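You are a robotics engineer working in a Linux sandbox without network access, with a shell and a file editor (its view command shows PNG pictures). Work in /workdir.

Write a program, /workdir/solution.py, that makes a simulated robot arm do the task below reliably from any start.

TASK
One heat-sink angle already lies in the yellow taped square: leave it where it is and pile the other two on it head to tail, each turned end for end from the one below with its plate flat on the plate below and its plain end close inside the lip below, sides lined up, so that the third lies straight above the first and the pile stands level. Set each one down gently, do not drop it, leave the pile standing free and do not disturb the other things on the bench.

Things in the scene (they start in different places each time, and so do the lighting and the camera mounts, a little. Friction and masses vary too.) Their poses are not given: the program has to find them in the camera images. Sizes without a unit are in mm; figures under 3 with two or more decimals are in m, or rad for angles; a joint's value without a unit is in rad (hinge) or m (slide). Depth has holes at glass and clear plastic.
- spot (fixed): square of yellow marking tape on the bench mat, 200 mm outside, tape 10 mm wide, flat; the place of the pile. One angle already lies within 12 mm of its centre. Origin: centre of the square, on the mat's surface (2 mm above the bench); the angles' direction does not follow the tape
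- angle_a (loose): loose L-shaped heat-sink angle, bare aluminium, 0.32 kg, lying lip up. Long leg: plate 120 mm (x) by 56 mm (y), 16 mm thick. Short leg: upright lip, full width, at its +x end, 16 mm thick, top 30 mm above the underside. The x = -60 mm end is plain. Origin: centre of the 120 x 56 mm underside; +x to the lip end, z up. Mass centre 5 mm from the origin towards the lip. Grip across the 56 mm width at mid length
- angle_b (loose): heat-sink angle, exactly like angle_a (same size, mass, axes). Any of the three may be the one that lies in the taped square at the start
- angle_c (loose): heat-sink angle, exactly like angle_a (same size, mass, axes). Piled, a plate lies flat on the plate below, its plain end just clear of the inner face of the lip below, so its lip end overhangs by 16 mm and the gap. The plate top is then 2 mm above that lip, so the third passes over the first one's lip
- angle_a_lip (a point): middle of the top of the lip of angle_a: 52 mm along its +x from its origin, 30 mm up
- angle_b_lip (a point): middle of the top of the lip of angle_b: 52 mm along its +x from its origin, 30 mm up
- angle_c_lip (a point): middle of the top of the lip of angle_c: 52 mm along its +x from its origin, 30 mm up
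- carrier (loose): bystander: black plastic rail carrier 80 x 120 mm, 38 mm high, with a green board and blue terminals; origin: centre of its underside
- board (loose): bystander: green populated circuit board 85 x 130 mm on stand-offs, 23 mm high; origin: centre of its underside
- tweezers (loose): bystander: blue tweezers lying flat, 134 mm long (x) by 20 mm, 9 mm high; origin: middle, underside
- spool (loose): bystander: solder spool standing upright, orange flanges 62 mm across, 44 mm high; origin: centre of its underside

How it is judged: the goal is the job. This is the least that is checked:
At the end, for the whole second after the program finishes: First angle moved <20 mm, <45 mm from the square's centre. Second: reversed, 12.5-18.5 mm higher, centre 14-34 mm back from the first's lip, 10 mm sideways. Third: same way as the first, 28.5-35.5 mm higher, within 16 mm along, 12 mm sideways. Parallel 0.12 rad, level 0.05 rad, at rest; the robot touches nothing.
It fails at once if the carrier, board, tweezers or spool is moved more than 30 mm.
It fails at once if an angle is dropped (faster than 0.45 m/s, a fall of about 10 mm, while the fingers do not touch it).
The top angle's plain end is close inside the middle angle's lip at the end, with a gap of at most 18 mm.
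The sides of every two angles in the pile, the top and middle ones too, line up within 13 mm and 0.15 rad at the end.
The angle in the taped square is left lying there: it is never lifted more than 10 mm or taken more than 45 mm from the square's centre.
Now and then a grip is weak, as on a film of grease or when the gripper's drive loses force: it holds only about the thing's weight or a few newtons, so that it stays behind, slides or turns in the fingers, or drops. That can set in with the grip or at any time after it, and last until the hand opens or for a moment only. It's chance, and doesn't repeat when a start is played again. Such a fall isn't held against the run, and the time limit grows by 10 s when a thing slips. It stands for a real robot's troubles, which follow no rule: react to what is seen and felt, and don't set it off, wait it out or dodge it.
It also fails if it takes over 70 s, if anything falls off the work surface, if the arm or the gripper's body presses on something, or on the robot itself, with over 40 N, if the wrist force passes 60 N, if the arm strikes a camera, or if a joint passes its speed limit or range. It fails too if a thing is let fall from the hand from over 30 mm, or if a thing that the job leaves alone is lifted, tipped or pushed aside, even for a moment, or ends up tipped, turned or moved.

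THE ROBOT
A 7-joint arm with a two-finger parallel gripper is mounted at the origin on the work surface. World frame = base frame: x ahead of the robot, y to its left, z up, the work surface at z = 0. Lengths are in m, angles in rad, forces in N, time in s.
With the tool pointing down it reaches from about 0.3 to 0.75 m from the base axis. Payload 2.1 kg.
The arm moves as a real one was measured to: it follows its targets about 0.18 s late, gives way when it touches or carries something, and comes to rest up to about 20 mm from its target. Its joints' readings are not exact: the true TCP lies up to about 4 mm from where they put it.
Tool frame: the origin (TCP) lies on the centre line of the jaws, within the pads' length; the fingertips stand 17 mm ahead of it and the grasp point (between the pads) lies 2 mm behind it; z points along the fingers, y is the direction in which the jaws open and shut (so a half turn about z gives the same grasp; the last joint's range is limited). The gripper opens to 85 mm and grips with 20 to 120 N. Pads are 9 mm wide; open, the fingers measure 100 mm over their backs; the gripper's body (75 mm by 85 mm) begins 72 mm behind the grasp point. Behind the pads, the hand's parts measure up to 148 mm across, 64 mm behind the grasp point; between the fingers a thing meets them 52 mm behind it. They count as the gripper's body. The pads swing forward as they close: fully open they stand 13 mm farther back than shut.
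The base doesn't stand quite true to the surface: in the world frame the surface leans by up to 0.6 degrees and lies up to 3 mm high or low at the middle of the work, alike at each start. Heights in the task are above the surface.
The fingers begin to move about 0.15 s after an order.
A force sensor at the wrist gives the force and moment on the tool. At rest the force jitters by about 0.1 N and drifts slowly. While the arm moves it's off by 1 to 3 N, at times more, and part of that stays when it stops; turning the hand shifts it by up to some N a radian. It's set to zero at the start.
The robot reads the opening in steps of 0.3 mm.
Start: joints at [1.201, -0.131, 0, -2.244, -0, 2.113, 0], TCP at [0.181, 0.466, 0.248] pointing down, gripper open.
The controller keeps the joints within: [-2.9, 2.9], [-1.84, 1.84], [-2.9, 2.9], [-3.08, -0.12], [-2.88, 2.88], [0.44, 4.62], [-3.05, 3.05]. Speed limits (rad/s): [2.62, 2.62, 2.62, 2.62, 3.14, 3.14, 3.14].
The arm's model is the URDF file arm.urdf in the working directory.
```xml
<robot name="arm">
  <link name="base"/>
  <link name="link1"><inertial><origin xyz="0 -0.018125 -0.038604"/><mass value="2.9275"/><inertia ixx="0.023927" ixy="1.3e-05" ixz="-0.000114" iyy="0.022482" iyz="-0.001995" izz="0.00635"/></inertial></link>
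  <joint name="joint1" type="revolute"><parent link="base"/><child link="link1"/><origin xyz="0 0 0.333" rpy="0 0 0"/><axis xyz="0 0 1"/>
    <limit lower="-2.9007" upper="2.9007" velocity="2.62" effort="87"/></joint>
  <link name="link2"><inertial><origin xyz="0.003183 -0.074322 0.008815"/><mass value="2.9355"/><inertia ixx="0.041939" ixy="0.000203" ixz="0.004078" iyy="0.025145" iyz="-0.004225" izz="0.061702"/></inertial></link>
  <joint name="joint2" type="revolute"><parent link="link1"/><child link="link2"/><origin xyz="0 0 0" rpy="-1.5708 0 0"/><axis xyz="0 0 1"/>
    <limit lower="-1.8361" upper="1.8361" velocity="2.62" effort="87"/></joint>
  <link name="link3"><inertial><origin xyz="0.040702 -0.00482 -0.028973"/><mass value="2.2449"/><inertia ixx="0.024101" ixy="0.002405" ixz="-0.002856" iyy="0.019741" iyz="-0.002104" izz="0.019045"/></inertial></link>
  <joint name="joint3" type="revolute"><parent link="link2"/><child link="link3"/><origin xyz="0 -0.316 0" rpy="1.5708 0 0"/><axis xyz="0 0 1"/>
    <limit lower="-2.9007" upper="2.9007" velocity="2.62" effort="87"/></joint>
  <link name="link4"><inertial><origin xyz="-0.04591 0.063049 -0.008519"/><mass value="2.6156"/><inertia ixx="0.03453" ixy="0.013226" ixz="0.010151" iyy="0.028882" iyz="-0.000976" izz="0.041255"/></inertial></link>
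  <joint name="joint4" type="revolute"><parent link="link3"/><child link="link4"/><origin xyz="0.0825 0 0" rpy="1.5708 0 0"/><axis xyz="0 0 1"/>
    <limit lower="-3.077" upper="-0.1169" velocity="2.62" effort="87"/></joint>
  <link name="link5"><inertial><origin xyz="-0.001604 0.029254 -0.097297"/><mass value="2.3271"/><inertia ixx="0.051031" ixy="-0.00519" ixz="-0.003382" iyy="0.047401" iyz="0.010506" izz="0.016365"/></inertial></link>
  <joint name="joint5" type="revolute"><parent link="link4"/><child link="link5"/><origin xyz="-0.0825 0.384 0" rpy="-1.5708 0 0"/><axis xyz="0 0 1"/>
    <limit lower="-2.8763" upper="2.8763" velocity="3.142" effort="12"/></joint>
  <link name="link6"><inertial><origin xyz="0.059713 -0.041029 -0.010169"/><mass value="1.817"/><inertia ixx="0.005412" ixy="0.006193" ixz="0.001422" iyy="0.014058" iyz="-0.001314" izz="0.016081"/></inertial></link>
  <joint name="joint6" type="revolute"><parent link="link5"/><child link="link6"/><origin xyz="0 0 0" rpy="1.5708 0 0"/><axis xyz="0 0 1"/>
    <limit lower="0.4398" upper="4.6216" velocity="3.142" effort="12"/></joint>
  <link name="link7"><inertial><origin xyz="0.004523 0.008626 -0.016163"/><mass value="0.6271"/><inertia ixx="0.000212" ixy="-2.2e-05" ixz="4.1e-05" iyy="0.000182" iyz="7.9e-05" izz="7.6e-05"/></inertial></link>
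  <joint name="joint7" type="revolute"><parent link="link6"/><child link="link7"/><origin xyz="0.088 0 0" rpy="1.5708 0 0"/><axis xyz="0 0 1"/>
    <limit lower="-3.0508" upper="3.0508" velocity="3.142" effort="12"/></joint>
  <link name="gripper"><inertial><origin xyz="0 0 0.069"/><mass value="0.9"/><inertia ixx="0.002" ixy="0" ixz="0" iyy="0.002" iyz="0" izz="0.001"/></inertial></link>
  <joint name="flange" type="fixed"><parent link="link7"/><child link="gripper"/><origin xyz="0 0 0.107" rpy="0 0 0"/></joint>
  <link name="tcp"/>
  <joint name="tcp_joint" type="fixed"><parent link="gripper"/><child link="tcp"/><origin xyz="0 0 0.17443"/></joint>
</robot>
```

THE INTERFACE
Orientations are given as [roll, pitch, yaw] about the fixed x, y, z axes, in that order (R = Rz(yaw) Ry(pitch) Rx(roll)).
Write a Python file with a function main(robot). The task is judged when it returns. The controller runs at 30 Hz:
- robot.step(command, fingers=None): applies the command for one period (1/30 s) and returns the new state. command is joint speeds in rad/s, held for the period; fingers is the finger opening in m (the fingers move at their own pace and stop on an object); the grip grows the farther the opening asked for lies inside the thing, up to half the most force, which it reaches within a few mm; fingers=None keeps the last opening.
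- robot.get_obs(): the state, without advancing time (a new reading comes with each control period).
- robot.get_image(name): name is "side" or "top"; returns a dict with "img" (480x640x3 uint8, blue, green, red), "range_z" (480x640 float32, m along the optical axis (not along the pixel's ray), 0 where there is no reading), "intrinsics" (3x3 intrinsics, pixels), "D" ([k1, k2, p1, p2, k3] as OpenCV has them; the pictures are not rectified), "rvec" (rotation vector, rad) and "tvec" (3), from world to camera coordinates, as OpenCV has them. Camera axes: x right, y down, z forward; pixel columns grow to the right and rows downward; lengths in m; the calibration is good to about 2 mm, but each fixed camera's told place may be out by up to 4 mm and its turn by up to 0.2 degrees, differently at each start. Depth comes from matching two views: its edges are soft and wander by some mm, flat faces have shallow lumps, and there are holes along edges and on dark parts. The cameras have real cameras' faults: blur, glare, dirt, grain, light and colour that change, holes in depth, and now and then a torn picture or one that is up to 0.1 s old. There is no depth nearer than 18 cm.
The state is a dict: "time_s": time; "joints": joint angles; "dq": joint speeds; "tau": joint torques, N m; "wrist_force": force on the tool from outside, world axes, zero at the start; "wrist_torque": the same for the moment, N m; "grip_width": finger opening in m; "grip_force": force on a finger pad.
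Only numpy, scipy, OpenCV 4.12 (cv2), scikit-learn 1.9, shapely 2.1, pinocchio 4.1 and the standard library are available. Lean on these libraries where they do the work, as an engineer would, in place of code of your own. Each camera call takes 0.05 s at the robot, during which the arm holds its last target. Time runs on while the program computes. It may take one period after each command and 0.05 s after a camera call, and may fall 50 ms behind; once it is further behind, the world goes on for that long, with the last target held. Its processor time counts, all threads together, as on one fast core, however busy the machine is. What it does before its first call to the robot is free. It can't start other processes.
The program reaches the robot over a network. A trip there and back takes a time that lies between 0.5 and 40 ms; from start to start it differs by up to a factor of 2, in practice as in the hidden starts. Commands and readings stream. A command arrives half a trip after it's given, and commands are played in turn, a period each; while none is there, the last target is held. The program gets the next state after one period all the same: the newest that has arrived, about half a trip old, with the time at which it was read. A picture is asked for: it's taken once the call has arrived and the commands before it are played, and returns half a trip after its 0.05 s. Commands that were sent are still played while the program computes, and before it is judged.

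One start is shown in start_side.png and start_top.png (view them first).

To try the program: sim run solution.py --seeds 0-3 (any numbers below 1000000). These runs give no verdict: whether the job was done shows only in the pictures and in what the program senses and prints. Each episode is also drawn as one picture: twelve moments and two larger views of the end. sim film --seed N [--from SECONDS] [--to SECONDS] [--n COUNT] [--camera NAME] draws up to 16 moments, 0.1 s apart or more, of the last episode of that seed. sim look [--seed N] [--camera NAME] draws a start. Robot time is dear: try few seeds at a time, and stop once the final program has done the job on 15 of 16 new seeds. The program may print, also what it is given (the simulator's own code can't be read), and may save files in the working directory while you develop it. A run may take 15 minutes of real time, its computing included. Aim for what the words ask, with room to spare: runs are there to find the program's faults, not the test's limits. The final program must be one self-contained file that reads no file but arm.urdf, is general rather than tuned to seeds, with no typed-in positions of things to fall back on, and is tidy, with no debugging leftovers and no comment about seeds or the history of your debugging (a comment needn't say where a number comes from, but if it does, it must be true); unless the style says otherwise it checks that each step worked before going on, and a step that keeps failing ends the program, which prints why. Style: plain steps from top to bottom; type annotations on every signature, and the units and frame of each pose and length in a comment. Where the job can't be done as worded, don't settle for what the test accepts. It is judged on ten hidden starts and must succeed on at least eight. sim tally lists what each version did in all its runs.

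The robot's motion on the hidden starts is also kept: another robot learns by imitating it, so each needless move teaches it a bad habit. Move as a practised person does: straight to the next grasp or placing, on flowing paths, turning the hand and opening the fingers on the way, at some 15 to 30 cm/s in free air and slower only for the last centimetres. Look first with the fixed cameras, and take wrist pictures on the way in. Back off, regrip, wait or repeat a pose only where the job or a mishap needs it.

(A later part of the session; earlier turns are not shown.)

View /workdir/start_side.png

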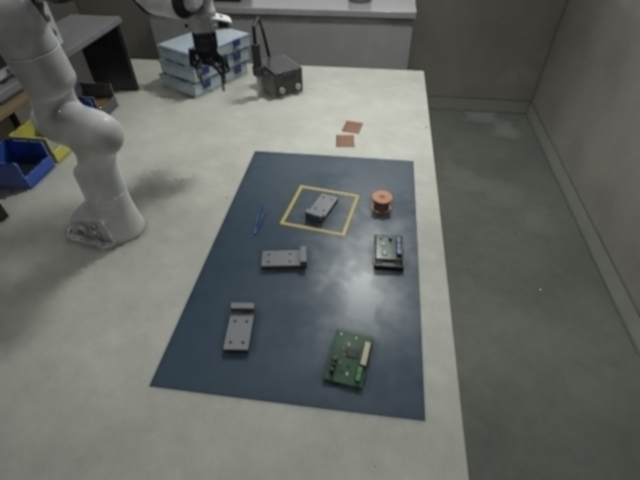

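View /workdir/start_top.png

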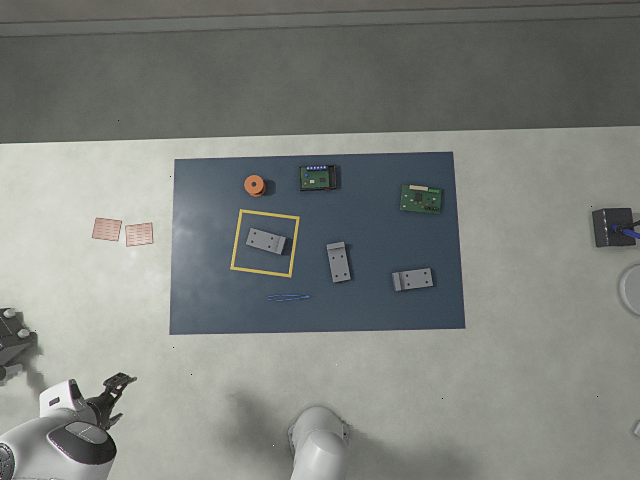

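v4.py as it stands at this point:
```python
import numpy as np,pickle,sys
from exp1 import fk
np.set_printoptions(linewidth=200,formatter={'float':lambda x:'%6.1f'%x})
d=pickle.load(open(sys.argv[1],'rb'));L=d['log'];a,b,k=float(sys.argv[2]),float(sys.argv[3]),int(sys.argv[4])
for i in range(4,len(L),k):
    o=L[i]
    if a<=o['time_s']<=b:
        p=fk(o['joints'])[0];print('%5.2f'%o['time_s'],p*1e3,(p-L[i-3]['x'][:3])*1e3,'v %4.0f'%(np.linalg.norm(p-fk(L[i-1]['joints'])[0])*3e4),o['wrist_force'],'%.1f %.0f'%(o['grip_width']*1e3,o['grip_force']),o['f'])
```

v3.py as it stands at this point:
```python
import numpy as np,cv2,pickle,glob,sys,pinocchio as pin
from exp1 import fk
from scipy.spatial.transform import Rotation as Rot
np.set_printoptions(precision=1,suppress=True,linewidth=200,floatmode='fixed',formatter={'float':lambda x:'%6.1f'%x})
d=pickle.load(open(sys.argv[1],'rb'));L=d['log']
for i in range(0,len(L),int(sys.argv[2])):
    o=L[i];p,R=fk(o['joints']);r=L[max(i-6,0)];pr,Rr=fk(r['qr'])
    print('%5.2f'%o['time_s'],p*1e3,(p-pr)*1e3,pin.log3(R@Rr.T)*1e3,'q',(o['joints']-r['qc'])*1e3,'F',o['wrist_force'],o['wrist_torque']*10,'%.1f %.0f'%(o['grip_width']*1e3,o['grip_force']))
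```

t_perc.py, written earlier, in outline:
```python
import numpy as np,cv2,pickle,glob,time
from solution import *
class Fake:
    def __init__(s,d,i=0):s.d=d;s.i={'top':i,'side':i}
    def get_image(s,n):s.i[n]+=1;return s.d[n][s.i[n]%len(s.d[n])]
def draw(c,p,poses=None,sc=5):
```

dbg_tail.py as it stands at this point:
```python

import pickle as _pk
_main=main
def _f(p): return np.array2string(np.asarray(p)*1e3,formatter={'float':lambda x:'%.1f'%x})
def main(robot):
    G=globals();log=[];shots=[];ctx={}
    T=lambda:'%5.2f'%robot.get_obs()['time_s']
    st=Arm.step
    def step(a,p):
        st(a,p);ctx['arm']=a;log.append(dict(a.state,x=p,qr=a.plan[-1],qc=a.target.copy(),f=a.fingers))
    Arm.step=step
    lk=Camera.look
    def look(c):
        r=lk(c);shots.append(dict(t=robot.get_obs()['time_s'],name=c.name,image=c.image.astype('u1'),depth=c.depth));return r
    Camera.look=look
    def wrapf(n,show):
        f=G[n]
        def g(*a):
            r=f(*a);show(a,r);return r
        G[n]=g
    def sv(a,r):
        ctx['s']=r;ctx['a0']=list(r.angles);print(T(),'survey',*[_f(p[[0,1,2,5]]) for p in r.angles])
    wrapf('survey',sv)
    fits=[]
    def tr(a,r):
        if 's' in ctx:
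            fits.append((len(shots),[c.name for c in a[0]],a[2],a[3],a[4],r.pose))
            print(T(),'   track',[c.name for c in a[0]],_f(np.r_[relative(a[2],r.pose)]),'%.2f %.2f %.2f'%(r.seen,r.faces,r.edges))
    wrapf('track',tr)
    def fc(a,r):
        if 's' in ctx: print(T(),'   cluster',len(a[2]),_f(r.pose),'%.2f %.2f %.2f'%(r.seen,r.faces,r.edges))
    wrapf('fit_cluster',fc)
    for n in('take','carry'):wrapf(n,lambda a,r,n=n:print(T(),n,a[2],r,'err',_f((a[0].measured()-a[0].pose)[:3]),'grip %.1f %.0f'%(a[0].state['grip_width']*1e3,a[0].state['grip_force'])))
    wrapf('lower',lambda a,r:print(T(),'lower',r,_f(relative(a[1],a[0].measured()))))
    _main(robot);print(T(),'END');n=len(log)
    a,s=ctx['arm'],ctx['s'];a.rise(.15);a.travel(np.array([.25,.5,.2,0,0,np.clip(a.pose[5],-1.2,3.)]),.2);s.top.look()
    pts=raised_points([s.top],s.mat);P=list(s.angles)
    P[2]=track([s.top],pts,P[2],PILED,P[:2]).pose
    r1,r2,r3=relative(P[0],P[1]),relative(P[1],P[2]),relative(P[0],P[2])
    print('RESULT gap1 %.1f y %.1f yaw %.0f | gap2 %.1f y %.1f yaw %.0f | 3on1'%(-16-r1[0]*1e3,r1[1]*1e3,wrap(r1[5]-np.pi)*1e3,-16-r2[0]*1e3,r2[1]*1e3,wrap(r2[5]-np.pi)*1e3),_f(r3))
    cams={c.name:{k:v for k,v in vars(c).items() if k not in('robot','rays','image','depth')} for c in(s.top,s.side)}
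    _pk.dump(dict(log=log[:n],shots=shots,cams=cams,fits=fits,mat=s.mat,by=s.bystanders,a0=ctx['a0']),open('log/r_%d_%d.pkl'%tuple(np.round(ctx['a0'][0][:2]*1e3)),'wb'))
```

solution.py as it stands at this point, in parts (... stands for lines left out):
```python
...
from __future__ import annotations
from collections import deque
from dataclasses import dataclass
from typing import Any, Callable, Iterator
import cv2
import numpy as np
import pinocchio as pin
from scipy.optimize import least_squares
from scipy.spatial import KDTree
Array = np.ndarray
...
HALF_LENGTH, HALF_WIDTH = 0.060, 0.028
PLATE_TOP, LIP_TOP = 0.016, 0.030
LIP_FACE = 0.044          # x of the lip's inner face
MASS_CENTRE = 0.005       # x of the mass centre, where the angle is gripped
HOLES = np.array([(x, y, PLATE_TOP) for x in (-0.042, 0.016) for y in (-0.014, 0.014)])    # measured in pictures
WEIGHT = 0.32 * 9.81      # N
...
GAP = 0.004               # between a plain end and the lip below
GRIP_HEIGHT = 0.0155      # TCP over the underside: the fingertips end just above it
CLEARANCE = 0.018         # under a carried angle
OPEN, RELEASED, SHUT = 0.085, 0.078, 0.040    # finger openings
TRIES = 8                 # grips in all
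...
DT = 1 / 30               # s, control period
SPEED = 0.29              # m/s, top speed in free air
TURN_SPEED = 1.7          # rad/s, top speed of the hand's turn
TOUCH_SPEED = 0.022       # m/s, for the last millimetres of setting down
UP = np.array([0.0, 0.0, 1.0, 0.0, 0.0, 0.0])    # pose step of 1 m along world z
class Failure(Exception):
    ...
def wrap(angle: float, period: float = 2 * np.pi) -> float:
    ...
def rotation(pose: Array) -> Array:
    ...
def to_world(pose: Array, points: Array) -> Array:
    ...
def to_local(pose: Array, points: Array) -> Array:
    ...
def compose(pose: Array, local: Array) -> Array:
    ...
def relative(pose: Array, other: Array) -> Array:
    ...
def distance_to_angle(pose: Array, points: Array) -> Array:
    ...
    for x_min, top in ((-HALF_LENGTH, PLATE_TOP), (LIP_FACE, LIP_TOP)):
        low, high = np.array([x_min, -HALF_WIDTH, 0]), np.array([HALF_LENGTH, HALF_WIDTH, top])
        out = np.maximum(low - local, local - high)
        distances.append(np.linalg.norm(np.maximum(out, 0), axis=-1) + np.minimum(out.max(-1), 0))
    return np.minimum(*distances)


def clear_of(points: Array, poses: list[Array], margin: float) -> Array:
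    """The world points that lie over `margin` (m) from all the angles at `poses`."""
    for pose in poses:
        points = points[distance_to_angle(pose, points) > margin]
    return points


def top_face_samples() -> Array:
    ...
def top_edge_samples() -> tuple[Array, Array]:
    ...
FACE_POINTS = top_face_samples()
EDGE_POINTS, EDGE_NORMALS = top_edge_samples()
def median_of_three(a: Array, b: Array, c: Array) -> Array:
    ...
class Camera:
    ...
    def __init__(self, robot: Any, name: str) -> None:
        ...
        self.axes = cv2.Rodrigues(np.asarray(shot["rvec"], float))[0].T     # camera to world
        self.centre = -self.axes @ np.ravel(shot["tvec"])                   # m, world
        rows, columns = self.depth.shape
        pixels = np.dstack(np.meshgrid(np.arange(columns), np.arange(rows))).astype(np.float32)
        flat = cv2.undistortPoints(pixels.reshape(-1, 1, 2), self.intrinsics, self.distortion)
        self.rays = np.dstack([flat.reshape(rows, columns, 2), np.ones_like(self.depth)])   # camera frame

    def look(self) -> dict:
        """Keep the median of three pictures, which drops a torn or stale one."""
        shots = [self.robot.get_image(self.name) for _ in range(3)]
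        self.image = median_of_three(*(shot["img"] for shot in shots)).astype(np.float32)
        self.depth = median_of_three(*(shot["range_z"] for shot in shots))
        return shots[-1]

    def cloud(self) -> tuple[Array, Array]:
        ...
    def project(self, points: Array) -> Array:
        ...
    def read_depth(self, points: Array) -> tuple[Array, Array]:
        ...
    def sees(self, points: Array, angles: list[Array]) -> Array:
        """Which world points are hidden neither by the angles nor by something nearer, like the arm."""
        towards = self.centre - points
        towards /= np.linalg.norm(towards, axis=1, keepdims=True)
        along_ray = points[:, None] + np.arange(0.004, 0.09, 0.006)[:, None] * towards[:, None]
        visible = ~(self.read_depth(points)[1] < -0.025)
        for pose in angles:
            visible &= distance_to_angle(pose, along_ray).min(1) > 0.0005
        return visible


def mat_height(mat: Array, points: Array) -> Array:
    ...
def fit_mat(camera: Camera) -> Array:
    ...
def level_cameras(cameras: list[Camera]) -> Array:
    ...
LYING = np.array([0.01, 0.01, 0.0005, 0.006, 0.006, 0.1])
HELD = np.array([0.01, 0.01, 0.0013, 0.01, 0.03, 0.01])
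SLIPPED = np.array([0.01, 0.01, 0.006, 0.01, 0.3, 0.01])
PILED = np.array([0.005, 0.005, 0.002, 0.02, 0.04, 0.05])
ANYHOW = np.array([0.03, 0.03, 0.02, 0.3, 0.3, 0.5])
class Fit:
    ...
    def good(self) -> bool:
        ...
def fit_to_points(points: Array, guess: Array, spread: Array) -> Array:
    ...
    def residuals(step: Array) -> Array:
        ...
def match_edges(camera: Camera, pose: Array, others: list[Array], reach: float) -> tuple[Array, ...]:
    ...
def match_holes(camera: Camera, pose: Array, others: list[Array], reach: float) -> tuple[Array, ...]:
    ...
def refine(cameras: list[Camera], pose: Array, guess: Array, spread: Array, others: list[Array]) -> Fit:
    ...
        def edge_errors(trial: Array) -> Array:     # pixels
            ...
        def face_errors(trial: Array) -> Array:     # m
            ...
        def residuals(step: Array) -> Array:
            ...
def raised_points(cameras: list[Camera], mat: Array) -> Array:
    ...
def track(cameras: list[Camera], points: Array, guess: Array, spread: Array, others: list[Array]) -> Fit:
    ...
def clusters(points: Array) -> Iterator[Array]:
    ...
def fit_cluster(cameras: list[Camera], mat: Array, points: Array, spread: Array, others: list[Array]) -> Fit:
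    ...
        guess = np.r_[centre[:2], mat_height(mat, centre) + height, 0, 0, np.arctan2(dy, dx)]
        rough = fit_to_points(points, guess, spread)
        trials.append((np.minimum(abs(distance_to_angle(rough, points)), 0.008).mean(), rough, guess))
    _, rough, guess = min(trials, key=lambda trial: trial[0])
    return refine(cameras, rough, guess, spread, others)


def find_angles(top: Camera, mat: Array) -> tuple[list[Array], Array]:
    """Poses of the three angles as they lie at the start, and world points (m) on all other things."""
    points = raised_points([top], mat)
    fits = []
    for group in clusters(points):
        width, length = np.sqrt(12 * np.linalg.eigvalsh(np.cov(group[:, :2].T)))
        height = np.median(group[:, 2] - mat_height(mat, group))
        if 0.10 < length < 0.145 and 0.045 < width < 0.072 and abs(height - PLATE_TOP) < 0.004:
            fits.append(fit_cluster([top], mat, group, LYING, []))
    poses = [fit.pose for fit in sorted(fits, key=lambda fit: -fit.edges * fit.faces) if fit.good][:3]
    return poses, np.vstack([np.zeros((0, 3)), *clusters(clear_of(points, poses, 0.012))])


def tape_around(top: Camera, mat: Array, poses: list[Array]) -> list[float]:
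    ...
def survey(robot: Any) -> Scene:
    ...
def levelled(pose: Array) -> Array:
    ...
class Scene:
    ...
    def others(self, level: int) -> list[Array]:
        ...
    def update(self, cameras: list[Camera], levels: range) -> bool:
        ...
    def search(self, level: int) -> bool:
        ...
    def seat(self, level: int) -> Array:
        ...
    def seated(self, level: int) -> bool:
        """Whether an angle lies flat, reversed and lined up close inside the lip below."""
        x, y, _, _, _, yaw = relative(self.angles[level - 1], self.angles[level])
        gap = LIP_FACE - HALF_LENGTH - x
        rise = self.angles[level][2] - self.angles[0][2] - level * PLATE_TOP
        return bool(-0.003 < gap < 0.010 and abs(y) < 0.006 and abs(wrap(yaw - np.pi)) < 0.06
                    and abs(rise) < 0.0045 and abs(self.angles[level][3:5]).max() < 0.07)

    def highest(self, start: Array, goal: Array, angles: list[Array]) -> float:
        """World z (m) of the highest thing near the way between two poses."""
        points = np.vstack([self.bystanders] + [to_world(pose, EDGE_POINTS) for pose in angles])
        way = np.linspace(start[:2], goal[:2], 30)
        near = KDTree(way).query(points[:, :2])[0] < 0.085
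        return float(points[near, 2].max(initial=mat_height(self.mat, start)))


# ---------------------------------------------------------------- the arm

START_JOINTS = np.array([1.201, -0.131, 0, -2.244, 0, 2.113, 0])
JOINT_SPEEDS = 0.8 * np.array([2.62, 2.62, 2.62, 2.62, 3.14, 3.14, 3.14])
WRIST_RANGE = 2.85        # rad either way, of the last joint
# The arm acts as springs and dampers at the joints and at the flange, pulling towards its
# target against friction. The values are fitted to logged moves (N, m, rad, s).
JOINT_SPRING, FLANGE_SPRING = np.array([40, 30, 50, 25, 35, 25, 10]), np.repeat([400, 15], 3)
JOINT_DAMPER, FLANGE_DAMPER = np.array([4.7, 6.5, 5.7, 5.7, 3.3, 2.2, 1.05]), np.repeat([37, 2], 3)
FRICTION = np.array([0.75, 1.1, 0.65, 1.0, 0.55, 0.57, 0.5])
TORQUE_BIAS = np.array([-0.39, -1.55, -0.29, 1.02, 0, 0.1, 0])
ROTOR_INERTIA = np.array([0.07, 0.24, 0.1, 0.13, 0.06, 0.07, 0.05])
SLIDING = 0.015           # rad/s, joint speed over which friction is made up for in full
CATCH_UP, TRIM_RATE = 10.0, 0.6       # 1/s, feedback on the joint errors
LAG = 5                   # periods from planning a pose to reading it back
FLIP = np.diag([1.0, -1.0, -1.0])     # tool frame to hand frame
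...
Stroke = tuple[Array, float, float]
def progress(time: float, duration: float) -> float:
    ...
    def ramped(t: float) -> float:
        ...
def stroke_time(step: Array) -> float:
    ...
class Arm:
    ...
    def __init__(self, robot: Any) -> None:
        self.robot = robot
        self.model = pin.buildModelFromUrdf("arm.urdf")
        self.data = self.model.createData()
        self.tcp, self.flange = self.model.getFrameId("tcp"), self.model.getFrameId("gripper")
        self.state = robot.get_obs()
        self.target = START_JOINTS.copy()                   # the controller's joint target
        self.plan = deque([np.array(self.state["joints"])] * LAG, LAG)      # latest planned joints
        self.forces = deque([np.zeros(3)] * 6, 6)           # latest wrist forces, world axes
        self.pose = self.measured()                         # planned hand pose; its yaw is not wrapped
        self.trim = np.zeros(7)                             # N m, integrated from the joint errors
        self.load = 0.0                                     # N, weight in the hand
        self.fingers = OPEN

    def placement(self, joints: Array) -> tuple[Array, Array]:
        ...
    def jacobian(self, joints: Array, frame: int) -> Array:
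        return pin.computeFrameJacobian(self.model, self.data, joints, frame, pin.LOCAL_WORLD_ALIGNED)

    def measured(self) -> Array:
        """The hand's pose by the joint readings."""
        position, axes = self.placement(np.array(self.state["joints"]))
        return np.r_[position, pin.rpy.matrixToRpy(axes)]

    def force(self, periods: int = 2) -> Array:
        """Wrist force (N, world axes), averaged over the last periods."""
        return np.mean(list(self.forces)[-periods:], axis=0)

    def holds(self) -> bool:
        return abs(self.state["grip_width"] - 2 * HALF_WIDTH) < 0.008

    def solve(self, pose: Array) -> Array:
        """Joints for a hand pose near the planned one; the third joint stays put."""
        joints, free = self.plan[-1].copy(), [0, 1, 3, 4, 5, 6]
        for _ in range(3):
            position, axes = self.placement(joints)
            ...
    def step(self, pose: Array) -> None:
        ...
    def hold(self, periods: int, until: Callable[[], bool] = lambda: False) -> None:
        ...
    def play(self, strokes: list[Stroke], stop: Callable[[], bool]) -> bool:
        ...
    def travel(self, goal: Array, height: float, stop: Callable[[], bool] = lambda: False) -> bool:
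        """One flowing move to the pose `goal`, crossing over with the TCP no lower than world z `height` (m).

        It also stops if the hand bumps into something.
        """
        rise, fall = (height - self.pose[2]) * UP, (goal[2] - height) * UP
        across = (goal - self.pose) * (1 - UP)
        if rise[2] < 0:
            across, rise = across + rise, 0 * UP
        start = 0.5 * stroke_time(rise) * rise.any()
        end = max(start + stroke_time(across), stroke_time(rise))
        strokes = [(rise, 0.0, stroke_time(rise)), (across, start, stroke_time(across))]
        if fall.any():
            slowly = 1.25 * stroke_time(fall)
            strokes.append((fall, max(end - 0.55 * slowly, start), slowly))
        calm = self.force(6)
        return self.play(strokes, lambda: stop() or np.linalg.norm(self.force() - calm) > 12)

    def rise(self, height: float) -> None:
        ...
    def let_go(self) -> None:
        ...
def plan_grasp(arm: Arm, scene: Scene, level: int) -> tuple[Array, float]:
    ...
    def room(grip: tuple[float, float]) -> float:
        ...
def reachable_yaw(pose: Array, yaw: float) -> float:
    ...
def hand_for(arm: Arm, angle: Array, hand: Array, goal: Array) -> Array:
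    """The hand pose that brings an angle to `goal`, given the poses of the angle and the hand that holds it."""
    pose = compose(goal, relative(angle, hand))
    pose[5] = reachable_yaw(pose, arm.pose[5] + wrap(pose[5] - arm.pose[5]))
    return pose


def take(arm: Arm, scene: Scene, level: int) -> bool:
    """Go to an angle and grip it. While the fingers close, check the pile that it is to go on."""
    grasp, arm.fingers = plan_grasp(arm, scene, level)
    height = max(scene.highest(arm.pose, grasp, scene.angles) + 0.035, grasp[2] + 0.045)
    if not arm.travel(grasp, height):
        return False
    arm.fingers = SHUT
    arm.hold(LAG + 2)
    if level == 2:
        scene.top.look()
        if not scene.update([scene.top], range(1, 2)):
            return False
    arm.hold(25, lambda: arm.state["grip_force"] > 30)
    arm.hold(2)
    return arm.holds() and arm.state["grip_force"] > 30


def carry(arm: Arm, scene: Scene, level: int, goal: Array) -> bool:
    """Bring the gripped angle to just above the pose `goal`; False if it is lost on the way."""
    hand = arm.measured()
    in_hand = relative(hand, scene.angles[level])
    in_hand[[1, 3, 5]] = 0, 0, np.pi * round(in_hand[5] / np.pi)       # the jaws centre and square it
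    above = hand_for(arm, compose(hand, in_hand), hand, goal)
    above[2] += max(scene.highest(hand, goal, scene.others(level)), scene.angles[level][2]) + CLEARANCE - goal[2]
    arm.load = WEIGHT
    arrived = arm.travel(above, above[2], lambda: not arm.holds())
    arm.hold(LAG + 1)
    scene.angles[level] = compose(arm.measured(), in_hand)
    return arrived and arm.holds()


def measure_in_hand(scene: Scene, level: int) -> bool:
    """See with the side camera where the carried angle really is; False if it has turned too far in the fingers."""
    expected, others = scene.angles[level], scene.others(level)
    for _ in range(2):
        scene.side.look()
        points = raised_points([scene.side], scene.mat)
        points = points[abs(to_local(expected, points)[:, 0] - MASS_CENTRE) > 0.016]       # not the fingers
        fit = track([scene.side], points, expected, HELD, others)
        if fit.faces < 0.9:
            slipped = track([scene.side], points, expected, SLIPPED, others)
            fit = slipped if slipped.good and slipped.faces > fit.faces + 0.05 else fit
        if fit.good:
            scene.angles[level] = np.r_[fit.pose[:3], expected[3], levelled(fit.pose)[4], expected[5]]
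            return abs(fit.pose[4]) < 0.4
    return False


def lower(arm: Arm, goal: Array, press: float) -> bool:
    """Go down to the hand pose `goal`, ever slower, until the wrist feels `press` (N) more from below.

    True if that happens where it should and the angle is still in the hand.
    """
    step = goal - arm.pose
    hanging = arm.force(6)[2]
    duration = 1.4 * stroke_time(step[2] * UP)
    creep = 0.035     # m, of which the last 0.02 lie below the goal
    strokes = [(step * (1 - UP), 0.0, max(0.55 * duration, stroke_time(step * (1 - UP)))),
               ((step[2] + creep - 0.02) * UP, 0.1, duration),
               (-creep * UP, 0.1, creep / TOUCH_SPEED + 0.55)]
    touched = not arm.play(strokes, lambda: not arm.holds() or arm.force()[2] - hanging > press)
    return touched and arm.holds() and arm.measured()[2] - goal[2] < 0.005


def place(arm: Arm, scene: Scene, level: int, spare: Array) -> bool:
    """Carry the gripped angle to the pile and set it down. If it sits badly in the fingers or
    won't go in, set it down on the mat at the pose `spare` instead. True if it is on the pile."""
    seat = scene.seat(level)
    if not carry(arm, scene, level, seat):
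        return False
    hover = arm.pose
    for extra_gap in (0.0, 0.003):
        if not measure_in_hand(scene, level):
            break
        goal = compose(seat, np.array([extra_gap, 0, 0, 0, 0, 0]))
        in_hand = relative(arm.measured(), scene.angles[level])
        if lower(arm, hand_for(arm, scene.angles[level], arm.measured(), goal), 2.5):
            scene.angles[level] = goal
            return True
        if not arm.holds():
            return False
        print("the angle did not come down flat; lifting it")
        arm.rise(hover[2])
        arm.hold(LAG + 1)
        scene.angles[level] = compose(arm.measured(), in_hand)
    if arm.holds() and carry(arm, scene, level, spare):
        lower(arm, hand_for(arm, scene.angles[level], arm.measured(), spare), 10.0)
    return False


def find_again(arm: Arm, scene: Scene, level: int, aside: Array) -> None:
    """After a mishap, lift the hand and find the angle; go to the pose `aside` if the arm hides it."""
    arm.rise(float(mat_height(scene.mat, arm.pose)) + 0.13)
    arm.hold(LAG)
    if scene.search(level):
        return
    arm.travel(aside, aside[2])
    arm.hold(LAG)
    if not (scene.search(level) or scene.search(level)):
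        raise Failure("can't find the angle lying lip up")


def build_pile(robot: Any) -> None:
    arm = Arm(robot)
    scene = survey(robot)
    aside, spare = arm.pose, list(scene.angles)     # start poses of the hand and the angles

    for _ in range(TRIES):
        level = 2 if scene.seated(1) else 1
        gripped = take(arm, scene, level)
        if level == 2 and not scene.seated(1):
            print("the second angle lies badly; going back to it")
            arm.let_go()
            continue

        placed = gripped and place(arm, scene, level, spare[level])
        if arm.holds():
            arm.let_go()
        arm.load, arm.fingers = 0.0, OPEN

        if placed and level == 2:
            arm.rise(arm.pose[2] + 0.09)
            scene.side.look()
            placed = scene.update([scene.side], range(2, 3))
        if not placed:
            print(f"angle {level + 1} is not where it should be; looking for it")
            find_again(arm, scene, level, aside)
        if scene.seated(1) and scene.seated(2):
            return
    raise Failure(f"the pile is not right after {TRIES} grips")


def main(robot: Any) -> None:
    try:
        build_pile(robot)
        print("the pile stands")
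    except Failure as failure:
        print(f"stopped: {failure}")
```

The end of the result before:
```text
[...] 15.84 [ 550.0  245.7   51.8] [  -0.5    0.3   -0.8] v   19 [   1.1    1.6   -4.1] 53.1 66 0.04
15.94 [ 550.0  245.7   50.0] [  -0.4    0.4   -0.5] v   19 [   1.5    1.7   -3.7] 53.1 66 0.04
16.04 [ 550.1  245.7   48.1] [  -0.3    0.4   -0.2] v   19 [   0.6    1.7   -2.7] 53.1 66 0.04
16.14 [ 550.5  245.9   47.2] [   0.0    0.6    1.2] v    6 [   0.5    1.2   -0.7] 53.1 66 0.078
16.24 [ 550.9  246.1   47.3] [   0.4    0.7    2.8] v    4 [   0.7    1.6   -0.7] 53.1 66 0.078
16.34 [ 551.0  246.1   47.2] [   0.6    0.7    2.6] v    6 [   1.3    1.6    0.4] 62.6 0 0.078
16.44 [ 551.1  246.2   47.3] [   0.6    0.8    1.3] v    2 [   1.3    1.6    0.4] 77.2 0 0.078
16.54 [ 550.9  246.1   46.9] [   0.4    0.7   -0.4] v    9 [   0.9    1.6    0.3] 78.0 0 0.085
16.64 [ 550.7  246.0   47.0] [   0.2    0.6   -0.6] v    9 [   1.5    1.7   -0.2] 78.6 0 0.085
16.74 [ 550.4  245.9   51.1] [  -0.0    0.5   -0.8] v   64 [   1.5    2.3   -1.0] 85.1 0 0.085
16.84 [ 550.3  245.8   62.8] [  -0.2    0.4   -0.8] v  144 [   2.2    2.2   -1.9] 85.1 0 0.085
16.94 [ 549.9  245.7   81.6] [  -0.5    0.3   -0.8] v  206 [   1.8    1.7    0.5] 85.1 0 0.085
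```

```bash
cd /workdir; python v4.py log/r_548_245.pkl 7.65 8.15 1; python v4.py log/r_548_245.pkl 15.95 16.4 1;echo; python v4.py log/r_504_178.pkl 7.5 8.1 1; echo; python v4.py log/r_571_188.pkl 7.1 7.6 1 || ls log;  python v3.py log/e1_32090.pkl 1 | awk '$1>8.1 && $1<9.8' | cut -c1-29,150-
```

```text
 7.67 [ 554.4  221.3   34.5] [  -0.6    0.3   -0.1] v   20 [  -5.5    4.6   -2.4] 53.1 65 0.04
 7.71 [ 554.4  221.3   33.9] [  -0.5    0.4   -0.1] v   20 [  -5.5    5.0   -2.2] 53.1 65 0.04
 7.74 [ 554.4  221.3   33.2] [  -0.5    0.3   -0.0] v   22 [  -5.6    4.6   -1.6] 53.1 65 0.04
 7.78 [ 554.4  221.3   32.4] [  -0.6    0.3   -0.0] v   22 [  -5.6    4.8   -1.8] 53.1 65 0.04
 7.81 [ 554.4  221.3   31.7] [  -0.6    0.3   -0.0] v   21 [  -5.7    5.1   -2.0] 53.1 65 0.04
 7.84 [ 554.5  221.4   31.4] [  -0.4    0.4    0.4] v   12 [  -7.2    4.9    2.6] 53.1 65 0.04
 7.88 [ 554.9  221.5   31.5] [  -0.0    0.5    1.2] v   12 [  -5.5    5.0   -1.8] 53.1 65 0.078
 7.91 [ 555.0  221.6   31.4] [   0.1    0.6    1.8] v    4 [  -6.2    4.6    0.4] 53.1 65 0.078
 7.94 [ 555.1  221.6   31.4] [   0.2    0.6    2.6] v    4 [  -6.1    4.5   -0.4] 53.1 65 0.078
 7.97 [ 555.2  221.6   31.4] [   0.3    0.7    2.6] v    2 [  -5.2    4.8   -2.1] 53.1 65 0.078
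 8.01 [ 555.2  221.6   31.4] [   0.2    0.6    2.6] v    1 [  -5.8    4.8   -1.5] 53.7 51 0.078
 8.04 [ 555.1  221.6   31.2] [   0.1    0.6    2.4] v    8 [  -5.9    4.5    0.2] 57.7 0 0.078
 8.07 [ 555.0  221.6   31.0] [   0.1    0.6    2.2] v    5 [  -5.7    4.9    0.7] 62.6 0 0.078
 8.11 [ 555.0  221.6   30.9] [   0.0    0.6    2.0] v    5 [  -5.9    4.7    0.3] 67.7 0 0.078
 8.14 [ 555.0  221.6   30.9] [   0.0    0.6    1.6] v    1 [  -5.9    4.8    0.5] 72.6 0 0.078
15.97 [ 550.1  245.7   49.4] [  -0.4    0.4   -0.3] v   19 [   1.2    1.5   -3.7] 53.1 66 0.04
16.01 [ 550.1  245.7   48.7] [  -0.4    0.4   -0.3] v   20 [   1.2    1.4   -3.5] 53.1 66 0.04
16.04 [ 550.1  245.7   48.1] [  -0.3    0.4   -0.2] v   19 [   0.6    1.7   -2.7] 53.1 66 0.04
16.07 [ 550.2  245.8   47.6] [  -0.3    0.4    0.1] v   16 [   0.5    1.5   -1.7] 53.1 66 0.04
16.11 [ 550.4  245.8   47.3] [  -0.1    0.5    0.5] v    9 [   0.3    1.0   -0.7] 53.1 66 0.04
16.14 [ 550.5  245.9   47.2] [   0.0    0.6    1.2] v    6 [   0.5    1.2   -0.7] 53.1 66 0.078
16.18 [ 550.6  246.0   47.3] [   0.2    0.6    2.0] v    6 [   0.6    1.3   -0.5] 53.1 66 0.078
16.21 [ 550.8  246.0   47.3] [   0.3    0.7    2.7] v    5 [   0.6    1.2   -0.9] 53.1 66 0.078
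16.24 [ 550.9  246.1   47.3] [   0.4    0.7    2.8] v    4 [   0.7    1.6   -0.7] 53.1 66 0.078
16.27 [ 550.9  246.2   47.4] [   0.4    0.8    2.8] v    1 [   1.1    1.3   -0.9] 53.7 52 0.078
16.31 [ 550.8  246.1   47.2] [   0.4    0.7    2.6] v    6 [   1.1    1.7   -0.2] 57.7 0 0.078
16.34 [ 551.0  246.1   47.2] [   0.6    0.7    2.6] v    6 [   1.3    1.6    0.4] 62.6 0 0.078
16.38 [ 551.0  246.2   47.2] [   0.6    0.8    2.6] v    1 [   1.4    1.4    0.9] 67.7 0 0.078

 7.53 [ 479.8  173.3   32.7] [   0.1   -0.3    0.4] v   21 [   0.5   -1.3   -3.6] 52.8 67 0.04
 7.56 [ 479.9  173.3   32.0] [   0.1   -0.2    0.5] v   21 [   0.3   -1.5   -2.7] 52.8 67 0.04
 7.59 [ 480.0  173.4   31.5] [   0.2   -0.2    0.6] v   18 [  -0.2   -1.7   -1.6] 52.8 67 0.04
 7.62 [ 480.3  173.4   31.1] [   0.5   -0.1    1.0] v   15 [  -0.0   -1.3   -1.1] 52.8 67 0.04
 7.66 [ 480.7  173.6   31.0] [   0.9    0.0    1.6] v   12 [  -0.2   -1.5   -0.3] 52.8 67 0.04
 7.69 [ 481.1  173.7   31.0] [   1.3    0.2    2.4] v   13 [  -0.1   -1.2   -1.0] 52.8 67 0.04
 7.72 [ 481.4  173.9   31.0] [   1.6    0.3    3.2] v   10 [   0.0   -1.4   -0.8] 52.8 67 0.04
 7.76 [ 481.6  173.9   30.9] [   1.8    0.4    3.8] v    7 [  -1.5   -1.6    3.9] 52.8 67 0.04
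 7.79 [ 481.8  174.0   30.9] [   2.0    0.5    4.5] v    6 [  -0.5   -1.3    0.6] 52.8 67 0.078
 7.83 [ 481.9  174.1   30.9] [   2.1    0.5    5.3] v    5 [  -0.6   -1.4    1.4] 52.8 67 0.078
 7.86 [ 482.0  174.1   30.9] [   2.3    0.6    6.0] v    4 [  -0.5   -1.4    0.2] 52.8 67 0.078
 7.89 [ 482.2  174.1   31.0] [   2.4    0.6    6.1] v    4 [   0.0   -1.0   -1.3] 52.8 67 0.078
 7.92 [ 482.1  174.1   31.0] [   2.3    0.6    6.0] v    2 [   0.4   -1.4   -0.9] 53.7 53 0.078
 7.96 [ 481.9  174.1   30.6] [   2.2    0.5    5.7] v   11 [   0.2   -1.2   -0.3] 57.7 0 0.078
 7.99 [ 481.8  174.0   30.2] [   2.0    0.5    5.3] v   14 [   0.2   -0.9   -0.1] 62.6 0 0.078
 8.03 [ 481.6  173.9   29.9] [   1.8    0.4    4.8] v   10 [  -0.2   -1.1   -0.3] 67.7 0 0.078
 8.06 [ 481.5  173.9   29.9] [   1.8    0.4    3.8] v    3 [   0.5   -1.1   -0.2] 72.6 0 0.078
 8.09 [ 481.3  173.8   30.2] [   1.5    0.3    2.2] v   11 [   0.4   -1.1   -0.2] 77.0 0 0.078

e1_10969.pkl
e1_32090.pkl
e1_44136.pkl
r_504_178.pkl
r_533_192.pkl
r_548_245.pkl
r_572_189.pkl
 8.13 [ 576.0  -15.3   18.1] .9] [  -0.8   -6.1   -0.4] 55.8 5
 8.17 [ 576.8  -15.3   19.3] .2] [  -1.2   -2.6    0.1] 52.8 66
 8.20 [ 577.2  -15.4   19.9] .0] [  -0.1    0.1   -0.1] 52.8 66
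 8.23 [ 577.1  -15.4   19.7] .0] [  -0.2    1.7    0.1] 52.8 66
 8.27 [ 576.8  -15.4   19.1] .9] [  -0.6    0.1    0.1] 52.8 66
 8.30 [ 576.7  -15.4   19.0] .5] [   0.0    4.1    0.0] 52.8 66
 8.33 [ 576.8  -15.4   19.0] .7] [  -0.6    2.3   -0.0] 52.8 66
 8.37 [ 576.8  -15.4   19.0] .0] [   0.2    1.0   -0.1] 52.8 66
 8.40 [ 576.8  -15.4   19.1] .9] [  -0.5    0.7   -0.2] 52.8 66
 8.43 [ 576.8  -15.4   19.0] .0] [  -0.2    0.6   -0.2] 52.8 66
 8.47 [ 576.8  -15.4   19.0] .1] [  -0.3    0.6   -0.0] 52.8 66
 8.50 [ 576.8  -15.4   19.0] .1] [  -0.4    0.2   -0.1] 52.8 65
 8.53 [ 576.7  -15.4   19.0] .9] [  -1.2    1.5   -0.2] 53.7 49
 8.57 [ 576.7  -15.4   19.0] .4] [  -0.1    1.2   -0.1] 53.7 49
 8.60 [ 576.8  -15.5   19.0] .2] [  -0.5   -0.4   -0.0] 53.7 47
 8.63 [ 576.8  -15.5   19.0] .6] [  -0.4   -0.2    0.0] 53.7 47
 8.67 [ 576.7  -15.5   18.9] .5] [  -0.4   -0.0    0.0] 53.7 47
 8.70 [ 576.7  -15.5   19.0] .5] [  -0.5   -0.2   -0.1] 53.7 47
 8.73 [ 576.7  -15.5   19.0] .4] [  -0.3   -0.1    0.1] 53.7 47
 8.77 [ 576.7  -15.5   19.0] .5] [  -0.5   -0.2   -0.1] 53.7 47
 8.80 [ 576.8  -15.5   19.0] .4] [  -0.4   -0.2   -0.0] 53.7 47
 8.83 [ 576.7  -15.4   19.0] .4] [  -0.6   -0.2   -0.1] 53.7 47
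 8.87 [ 576.7  -15.5   19.0] .5] [  -0.3   -0.2   -0.1] 53.7 47
 8.90 [ 576.8  -15.5   19.0] .6] [  -0.4   -0.2   -0.1] 53.7 47
 8.93 [ 576.8  -15.5   19.0] .6] [  -0.4   -0.2   -0.0] 53.7 47
 8.97 [ 576.8  -15.5   19.0] .4] [  -0.3   -0.2   -0.1] 53.7 47
 9.00 [ 576.8  -15.5   19.0] .5] [  -0.2   -0.1   -0.1] 53.7 47
 9.03 [ 576.8  -15.5   19.0] .3] [  -0.4   -0.0   -0.1] 53.7 47
 9.07 [ 576.8  -15.5   19.0] .7] [  -0.3   -0.2    0.0] 53.7 47
 9.10 [ 576.8  -15.5   19.0] .4] [  -0.5   -0.1   -0.4] 53.7 47
 9.13 [ 576.7  -15.5   19.0] .5] [  -0.4   -0.1    0.0] 53.7 47
 9.17 [ 576.7  -15.5   19.0] .4] [  -0.5   -0.2   -0.1] 53.7 47
 9.20 [ 576.8  -15.5   19.0] .5] [  -0.3   -0.1   -0.0] 53.7 47
 9.23 [ 576.8  -15.5   19.0] .5] [  -0.4   -0.1   -0.1] 53.7 47
 9.27 [ 576.7  -15.5   19.0] .3] [  -0.4   -0.0    0.0] 53.7 47
 9.30 [ 576.7  -15.5   19.0] .4] [  -0.4   -0.1    0.0] 53.7 47
 9.33 [ 576.8  -15.5   19.0] .9] [  -0.4   -0.2    0.0] 53.7 47
 9.37 [ 576.8  -15.4   19.1] .1] [  -0.5    0.7   -0.1] 53.7 47
 9.40 [ 576.9  -15.5   19.2] .4] [  -0.7    0.9    0.1] 53.7 46
 9.43 [ 577.1  -15.5   19.6] .7] [  -0.4    1.2   -0.0] 53.7 46
 9.47 [ 577.5  -15.5   20.3] .9] [  -0.4    1.1    0.0] 53.7 45
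 9.50 [ 578.0  -15.5   21.5] .2] [  -0.3    0.4    0.0] 53.7 44
 9.53 [ 578.6  -15.5   23.1] .3] [  -0.5    0.6    0.1] 53.7 42
 9.57 [ 579.1  -15.5   25.2] .6] [  -0.4    0.9   -0.0] 53.7 38
 9.60 [ 579.4  -15.6   27.9] .4] [  -0.3    1.8    0.2] 53.7 33
 9.63 [ 579.7  -15.6   31.1] .6] [  -0.3    1.9   -0.1] 53.7 24
 9.67 [ 580.1  -15.6   35.0] .2] [  -0.5    1.1    0.2] 47.7 0
 9.70 [ 580.7  -15.6   39.4] .9] [  -0.3    0.7    0.0] 41.2 0
 9.73 [ 581.2  -15.6   44.2] .5] [  -0.2    0.7    0.0] 40.1 0
 9.77 [ 581.8  -15.7   49.2] .2] [  -0.4    0.9    0.1] 40.1 0
Traceback (most recent call last):
  File "/workdir/v4.py", line 4, in <module>
    d=pickle.load(open(sys.argv[1],'rb'));L=d['log'];a,b,k=float(sys.argv[2]),float(sys.argv[3]),int(sys.argv[4])
                  ~~~~^^^^^^^^^^^^^^^^^^
FileNotFoundError: [Errno 2] No such file or directory: 'log/r_571_188.pkl'
```

```bash
cd /workdir; python - <<'E'
s=open('solution.py').read()
def rep(a,b):
    global s
    assert s.count(a)==1,(s.count(a),a)
    s=s.replace(a,b)
def between(a,b,new):
    global s
    i,j=s.index(a),s.index(b);s=s[:i]+new+s[j:]
rep('''def clear_of(''','''def near_fingers(hand: Array, points: Array) -> Array:
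    """Which world points lie in or close by the fingers of a hand that grips an angle."""
    x, y, z = np.moveaxis(to_local(hand, points), -1, 0)
    return (abs(x) < 0.019) & (abs(abs(y) - 0.038) < 0.017) & (z > -0.02)


def clear_of(''')
rep('''    def look(self) -> dict:
        """Keep the median of three pictures, which drops a torn or stale one."""
''','''    def look(self, hand: Array | None = None) -> dict:
        """Keep the median of three pictures, which drops a torn or stale one.

        `hand` is the hand's pose if its fingers are around an angle that is to be measured.
        """
        self.hand = hand
''')
rep('''            visible &= distance_to_angle(pose, along_ray).min(1) > 0.0005
''','''            visible &= distance_to_angle(pose, along_ray).min(1) > 0.0005
        if self.hand is not None:
            visible &= ~near_fingers(self.hand, along_ray).any(1)
''')
rep('''    return poses, np.vstack([np.zeros((0, 3)), *clusters(clear_of(points, poses, 0.012))])
''','''    return poses, np.vstack([tweezer_points(top, mat), *clusters(clear_of(points, poses, 0.012))])
''')
rep('''def find_angles(''','''def tweezer_points(top: Camera, mat: Array) -> Array:
    """World points (m) on the tweezers, which are too thin for depth but much bluer than the mat."""
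    points, colours = top.cloud()
    blue = colours[:, 0] - colours[:, 2]
    points = points[blue > np.percentile(blue, 90) + 22]
    return np.c_[points[:, :2], mat_height(mat, points) + 0.009]


def find_angles(''')
between('    def highest(','# ---------------------------------------------------------------- the arm','''    def obstacles(self, angles: list[Array]) -> Array:
        """World points (m) on the bystanders and on the given angles."""
        return np.vstack([self.bystanders] + [to_world(pose, EDGE_POINTS) for pose in angles])

    def highest(self, start: Array, goal: Array, angles: list[Array]) -> float:
        """World z (m) of the highest thing near the way between two poses."""
        points = self.obstacles(angles)
        near = KDTree(np.linspace(start[:2], goal[:2], 30)).query(points[:, :2])[0] < 0.085
        return float(points[near, 2].max(initial=mat_height(self.mat, start)))


''')
rep("deque([np.zeros(3)] * 6, 6)           # latest","deque([np.zeros(3)] * 15, 15)         # latest")
rep("    def force(self, periods: int = 2) -> Array:","    def force(self, periods: int) -> Array:")
rep('''    def holds(self) -> bool:
        return abs(self.state["grip_width"] - 2 * HALF_WIDTH) < 0.008
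''','''    def bumped(self) -> bool:
        """Whether the wrist force has jumped; its zero drifts too much to go by its size."""
        return bool(np.linalg.norm(self.force(2) - self.force(15)) > 10)

    def held_up(self) -> float:
        """How far (m) the hand is above where it should be by now."""
        return self.measured()[2] - self.placement(self.plan[1])[0][2]

    def holds(self) -> bool:
        """Whether there is an angle between the fingers."""
        return abs(self.state["grip_width"] - 2 * HALF_WIDTH) < 0.008

    def holds_firmly(self) -> bool:
        return self.holds() and self.state["grip_force"] > FIRM
''')
rep('''        calm = self.force(6)
        return self.play(strokes, lambda: stop() or np.linalg.norm(self.force() - calm) > 12)
''','''        return self.play(strokes, lambda: stop() or self.bumped())
''')
rep("TRIES = 8 ","FIRM = 54.0               # N on a pad; a sound grip gives about 65\nTRIES = 8 ")
between('def take(','def find_again(','''def take(arm: Arm, scene: Scene, level: int) -> bool:
    """Go to an angle and grip it. While the fingers close, check the pile that it is to go on."""
    grasp, arm.fingers = plan_grasp(arm, scene, level)
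    height = max(scene.highest(arm.pose, grasp, scene.angles) + 0.03, grasp[2] + 0.045)
    if not arm.travel(grasp, height):
        return False
    arm.fingers = SHUT
    arm.hold(LAG + 1)
    if level == 2:
        scene.top.look()
        if not scene.update([scene.top], range(1, 2)):
            scene.search(1)
    arm.hold(20, arm.holds_firmly)
    arm.hold(2)
    return arm.holds_firmly()


def carry(arm: Arm, scene: Scene, level: int, goal: Array, stop: Callable[[], bool]) -> bool:
    """Bring the gripped angle to just above the pose `goal`; False if stopped on the way."""
    hand = arm.measured()
    in_hand = relative(hand, scene.angles[level])
    in_hand[[1, 3, 5]] = 0, 0, np.pi * round(in_hand[5] / np.pi)       # the jaws centre and square it
    above = hand_for(arm, compose(hand, in_hand), hand, goal)
    above[2] += scene.highest(hand, goal, scene.others(level)) + CLEARANCE - goal[2]
    arm.load = WEIGHT
    arrived = arm.travel(above, above[2], stop)
    arm.hold(LAG + 1)
    scene.angles[level] = compose(arm.measured(), in_hand)
    return arrived


def measure_in_hand(arm: Arm, scene: Scene, level: int) -> bool:
    """See with the side camera where the gripped angle really is; False if it has turned too far in the fingers."""
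    hand, expected, others = arm.measured(), scene.angles[level], scene.others(level)
    for _ in range(2):
        scene.side.look(hand)
        points = raised_points([scene.side], scene.mat)
        points = points[~near_fingers(hand, points)]
        fit = track([scene.side], points, expected, HELD, others)
        if fit.faces < 0.85 or abs(relative(expected, fit.pose)[[2, 4]] / HELD[[2, 4]]).max() > 1.7:
            slipped = track([scene.side], points, expected, SLIPPED, others)
            fit = slipped if slipped.good and slipped.faces > fit.faces - 0.02 else fit
        if fit.good:
            scene.angles[level] = levelled(np.r_[fit.pose[:3], expected[3], fit.pose[4], expected[5]])
            return abs(fit.pose[4]) < 0.4
    return False


def lower(arm: Arm, goal: Array, press: float) -> bool:
    """Go down to the hand pose `goal`, ever slower, until the angle is felt to rest with about `press` (N).

    True if the angle is still in the hand, and did not come to rest far too high, as on a lip.
    """
    step = goal - arm.pose
    hanging, free = arm.force(6)[2], arm.held_up()

    def rests() -> bool:
        # The force chatters on metal, so the soft arm's giving way counts too, at 800 N/m.
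        give = arm.held_up() - free
        return give > 0.0005 and arm.force(3)[2] - hanging + 800 * give > press

    duration = 1.4 * stroke_time(step[2] * UP)
    slow, beyond = np.clip(-step[2], 0, 0.015), 0.02     # m of slow descent above the goal, and past it
    strokes = [(step * (1 - UP), 0.0, max(0.55 * duration, stroke_time(step * (1 - UP)))),
               ((step[2] + slow) * UP, 0.1, duration),
               (-(slow + beyond) * UP, max(duration - 0.65, 0.1), (slow + beyond) / TOUCH_SPEED + 0.55)]
    touched = not arm.play(strokes, lambda: rests() or not arm.holds())
    return touched and arm.holds() and arm.measured()[2] - goal[2] < 0.008


def put_aside(arm: Arm, scene: Scene, level: int, spare: Array) -> None:
    """Lay a badly gripped angle on the mat: right below if there is room, else at the pose `spare`."""
    spot = scene.angles[level] * [1, 1, 0, 0, 0, 1]
    spot[2] = mat_height(scene.mat, spot)
    x, y, _ = abs(to_local(spot, scene.obstacles(scene.others(level)))).T
    if ((x < HALF_LENGTH + 0.012) & (y < HALF_WIDTH + 0.03)).any():
        spot = spare
        if not carry(arm, scene, level, spot, lambda: not arm.holds()):
            return
    lower(arm, hand_for(arm, scene.angles[level], arm.measured(), spot), 12.0)


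def place(arm: Arm, scene: Scene, level: int) -> bool:
    """Carry the gripped angle to the pile and set it down; False if it is lost or must be gripped anew."""
    seat = scene.seat(level)
    for _ in range(3):
        arrived = carry(arm, scene, level, seat, lambda: not arm.holds_firmly())
        if not ((arm.holds() if arrived else arm.holds_firmly()) and measure_in_hand(arm, scene, level)):
            return False
        if not arrived:
            print("stopped on the way, but the grip holds; going on")
            continue
        hover, in_hand = arm.pose, relative(arm.measured(), scene.angles[level])
        if lower(arm, hand_for(arm, scene.angles[level], arm.measured(), seat), 3.5):
            scene.angles[level] = seat
            return True
        if not arm.holds():
            return False
        print("the angle did not come down flat; trying a little farther from the lip")
        arm.rise(hover[2])
        scene.angles[level] = compose(arm.measured(), in_hand)
        seat = compose(seat, np.array([0.002, 0, 0, 0, 0, 0]))
    return False


''')
between('def build_pile(','def main(','''def build_pile(robot: Any) -> None:
    arm = Arm(robot)
    scene = survey(robot)
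    aside, spare = arm.pose, list(scene.angles)     # start poses of the hand and the angles

    for _ in range(TRIES):
        level = 2 if scene.seated(1) else 1
        gripped = take(arm, scene, level)
        if level == 2 and not scene.seated(1):
            print("the second angle lies badly; going back to it")
            arm.let_go()
            continue

        placed = gripped and place(arm, scene, level)
        if gripped and not placed and arm.holds():
            print(f"angle {level + 1} sits badly in the fingers; laying it down")
            put_aside(arm, scene, level, spare[level])
        arm.let_go()

        if placed and level == 2:
            arm.rise(arm.pose[2] + 0.09)
            scene.side.look()
            placed = scene.update([scene.side], range(2, 3))
        if not placed:
            print(f"angle {level + 1} is not in its place; looking for it")
            find_again(arm, scene, level, aside)
        if scene.seated(1) and scene.seated(2):
            return
    raise Failure(f"the pile is not right after {TRIES} grips")


''')
open('solution.py','w').write(s)
E
cat > t_tw.py <<'E'
from t_perc import *
R=[]
for f in sorted(glob.glob('data/c*')):
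    r=Fake(pickle.load(open(f,'rb')));s=survey(r);im=s.top.image.astype('u1')
    for u,v in s.top.project(s.bystanders).round().astype(int):im[v,u]=(0,0,255)
    R.append(im[100:380,100:540])
cv2.imwrite('t1.png',np.vstack([np.hstack(R[:4]),np.hstack(R[4:])]))
E
python t_tw.py; cat solution.py dbg_tail.py | sed 's/def look(c):/def look(c,*a):/; s/r=lk(c);/r=lk(c,*a);/' > dbg.py; sed -i 's/def look(c):/def look(c,*a):/; s/r=lk(c);/r=lk(c,*a);/' dbg_tail.py
```

View /workdir/t1.png

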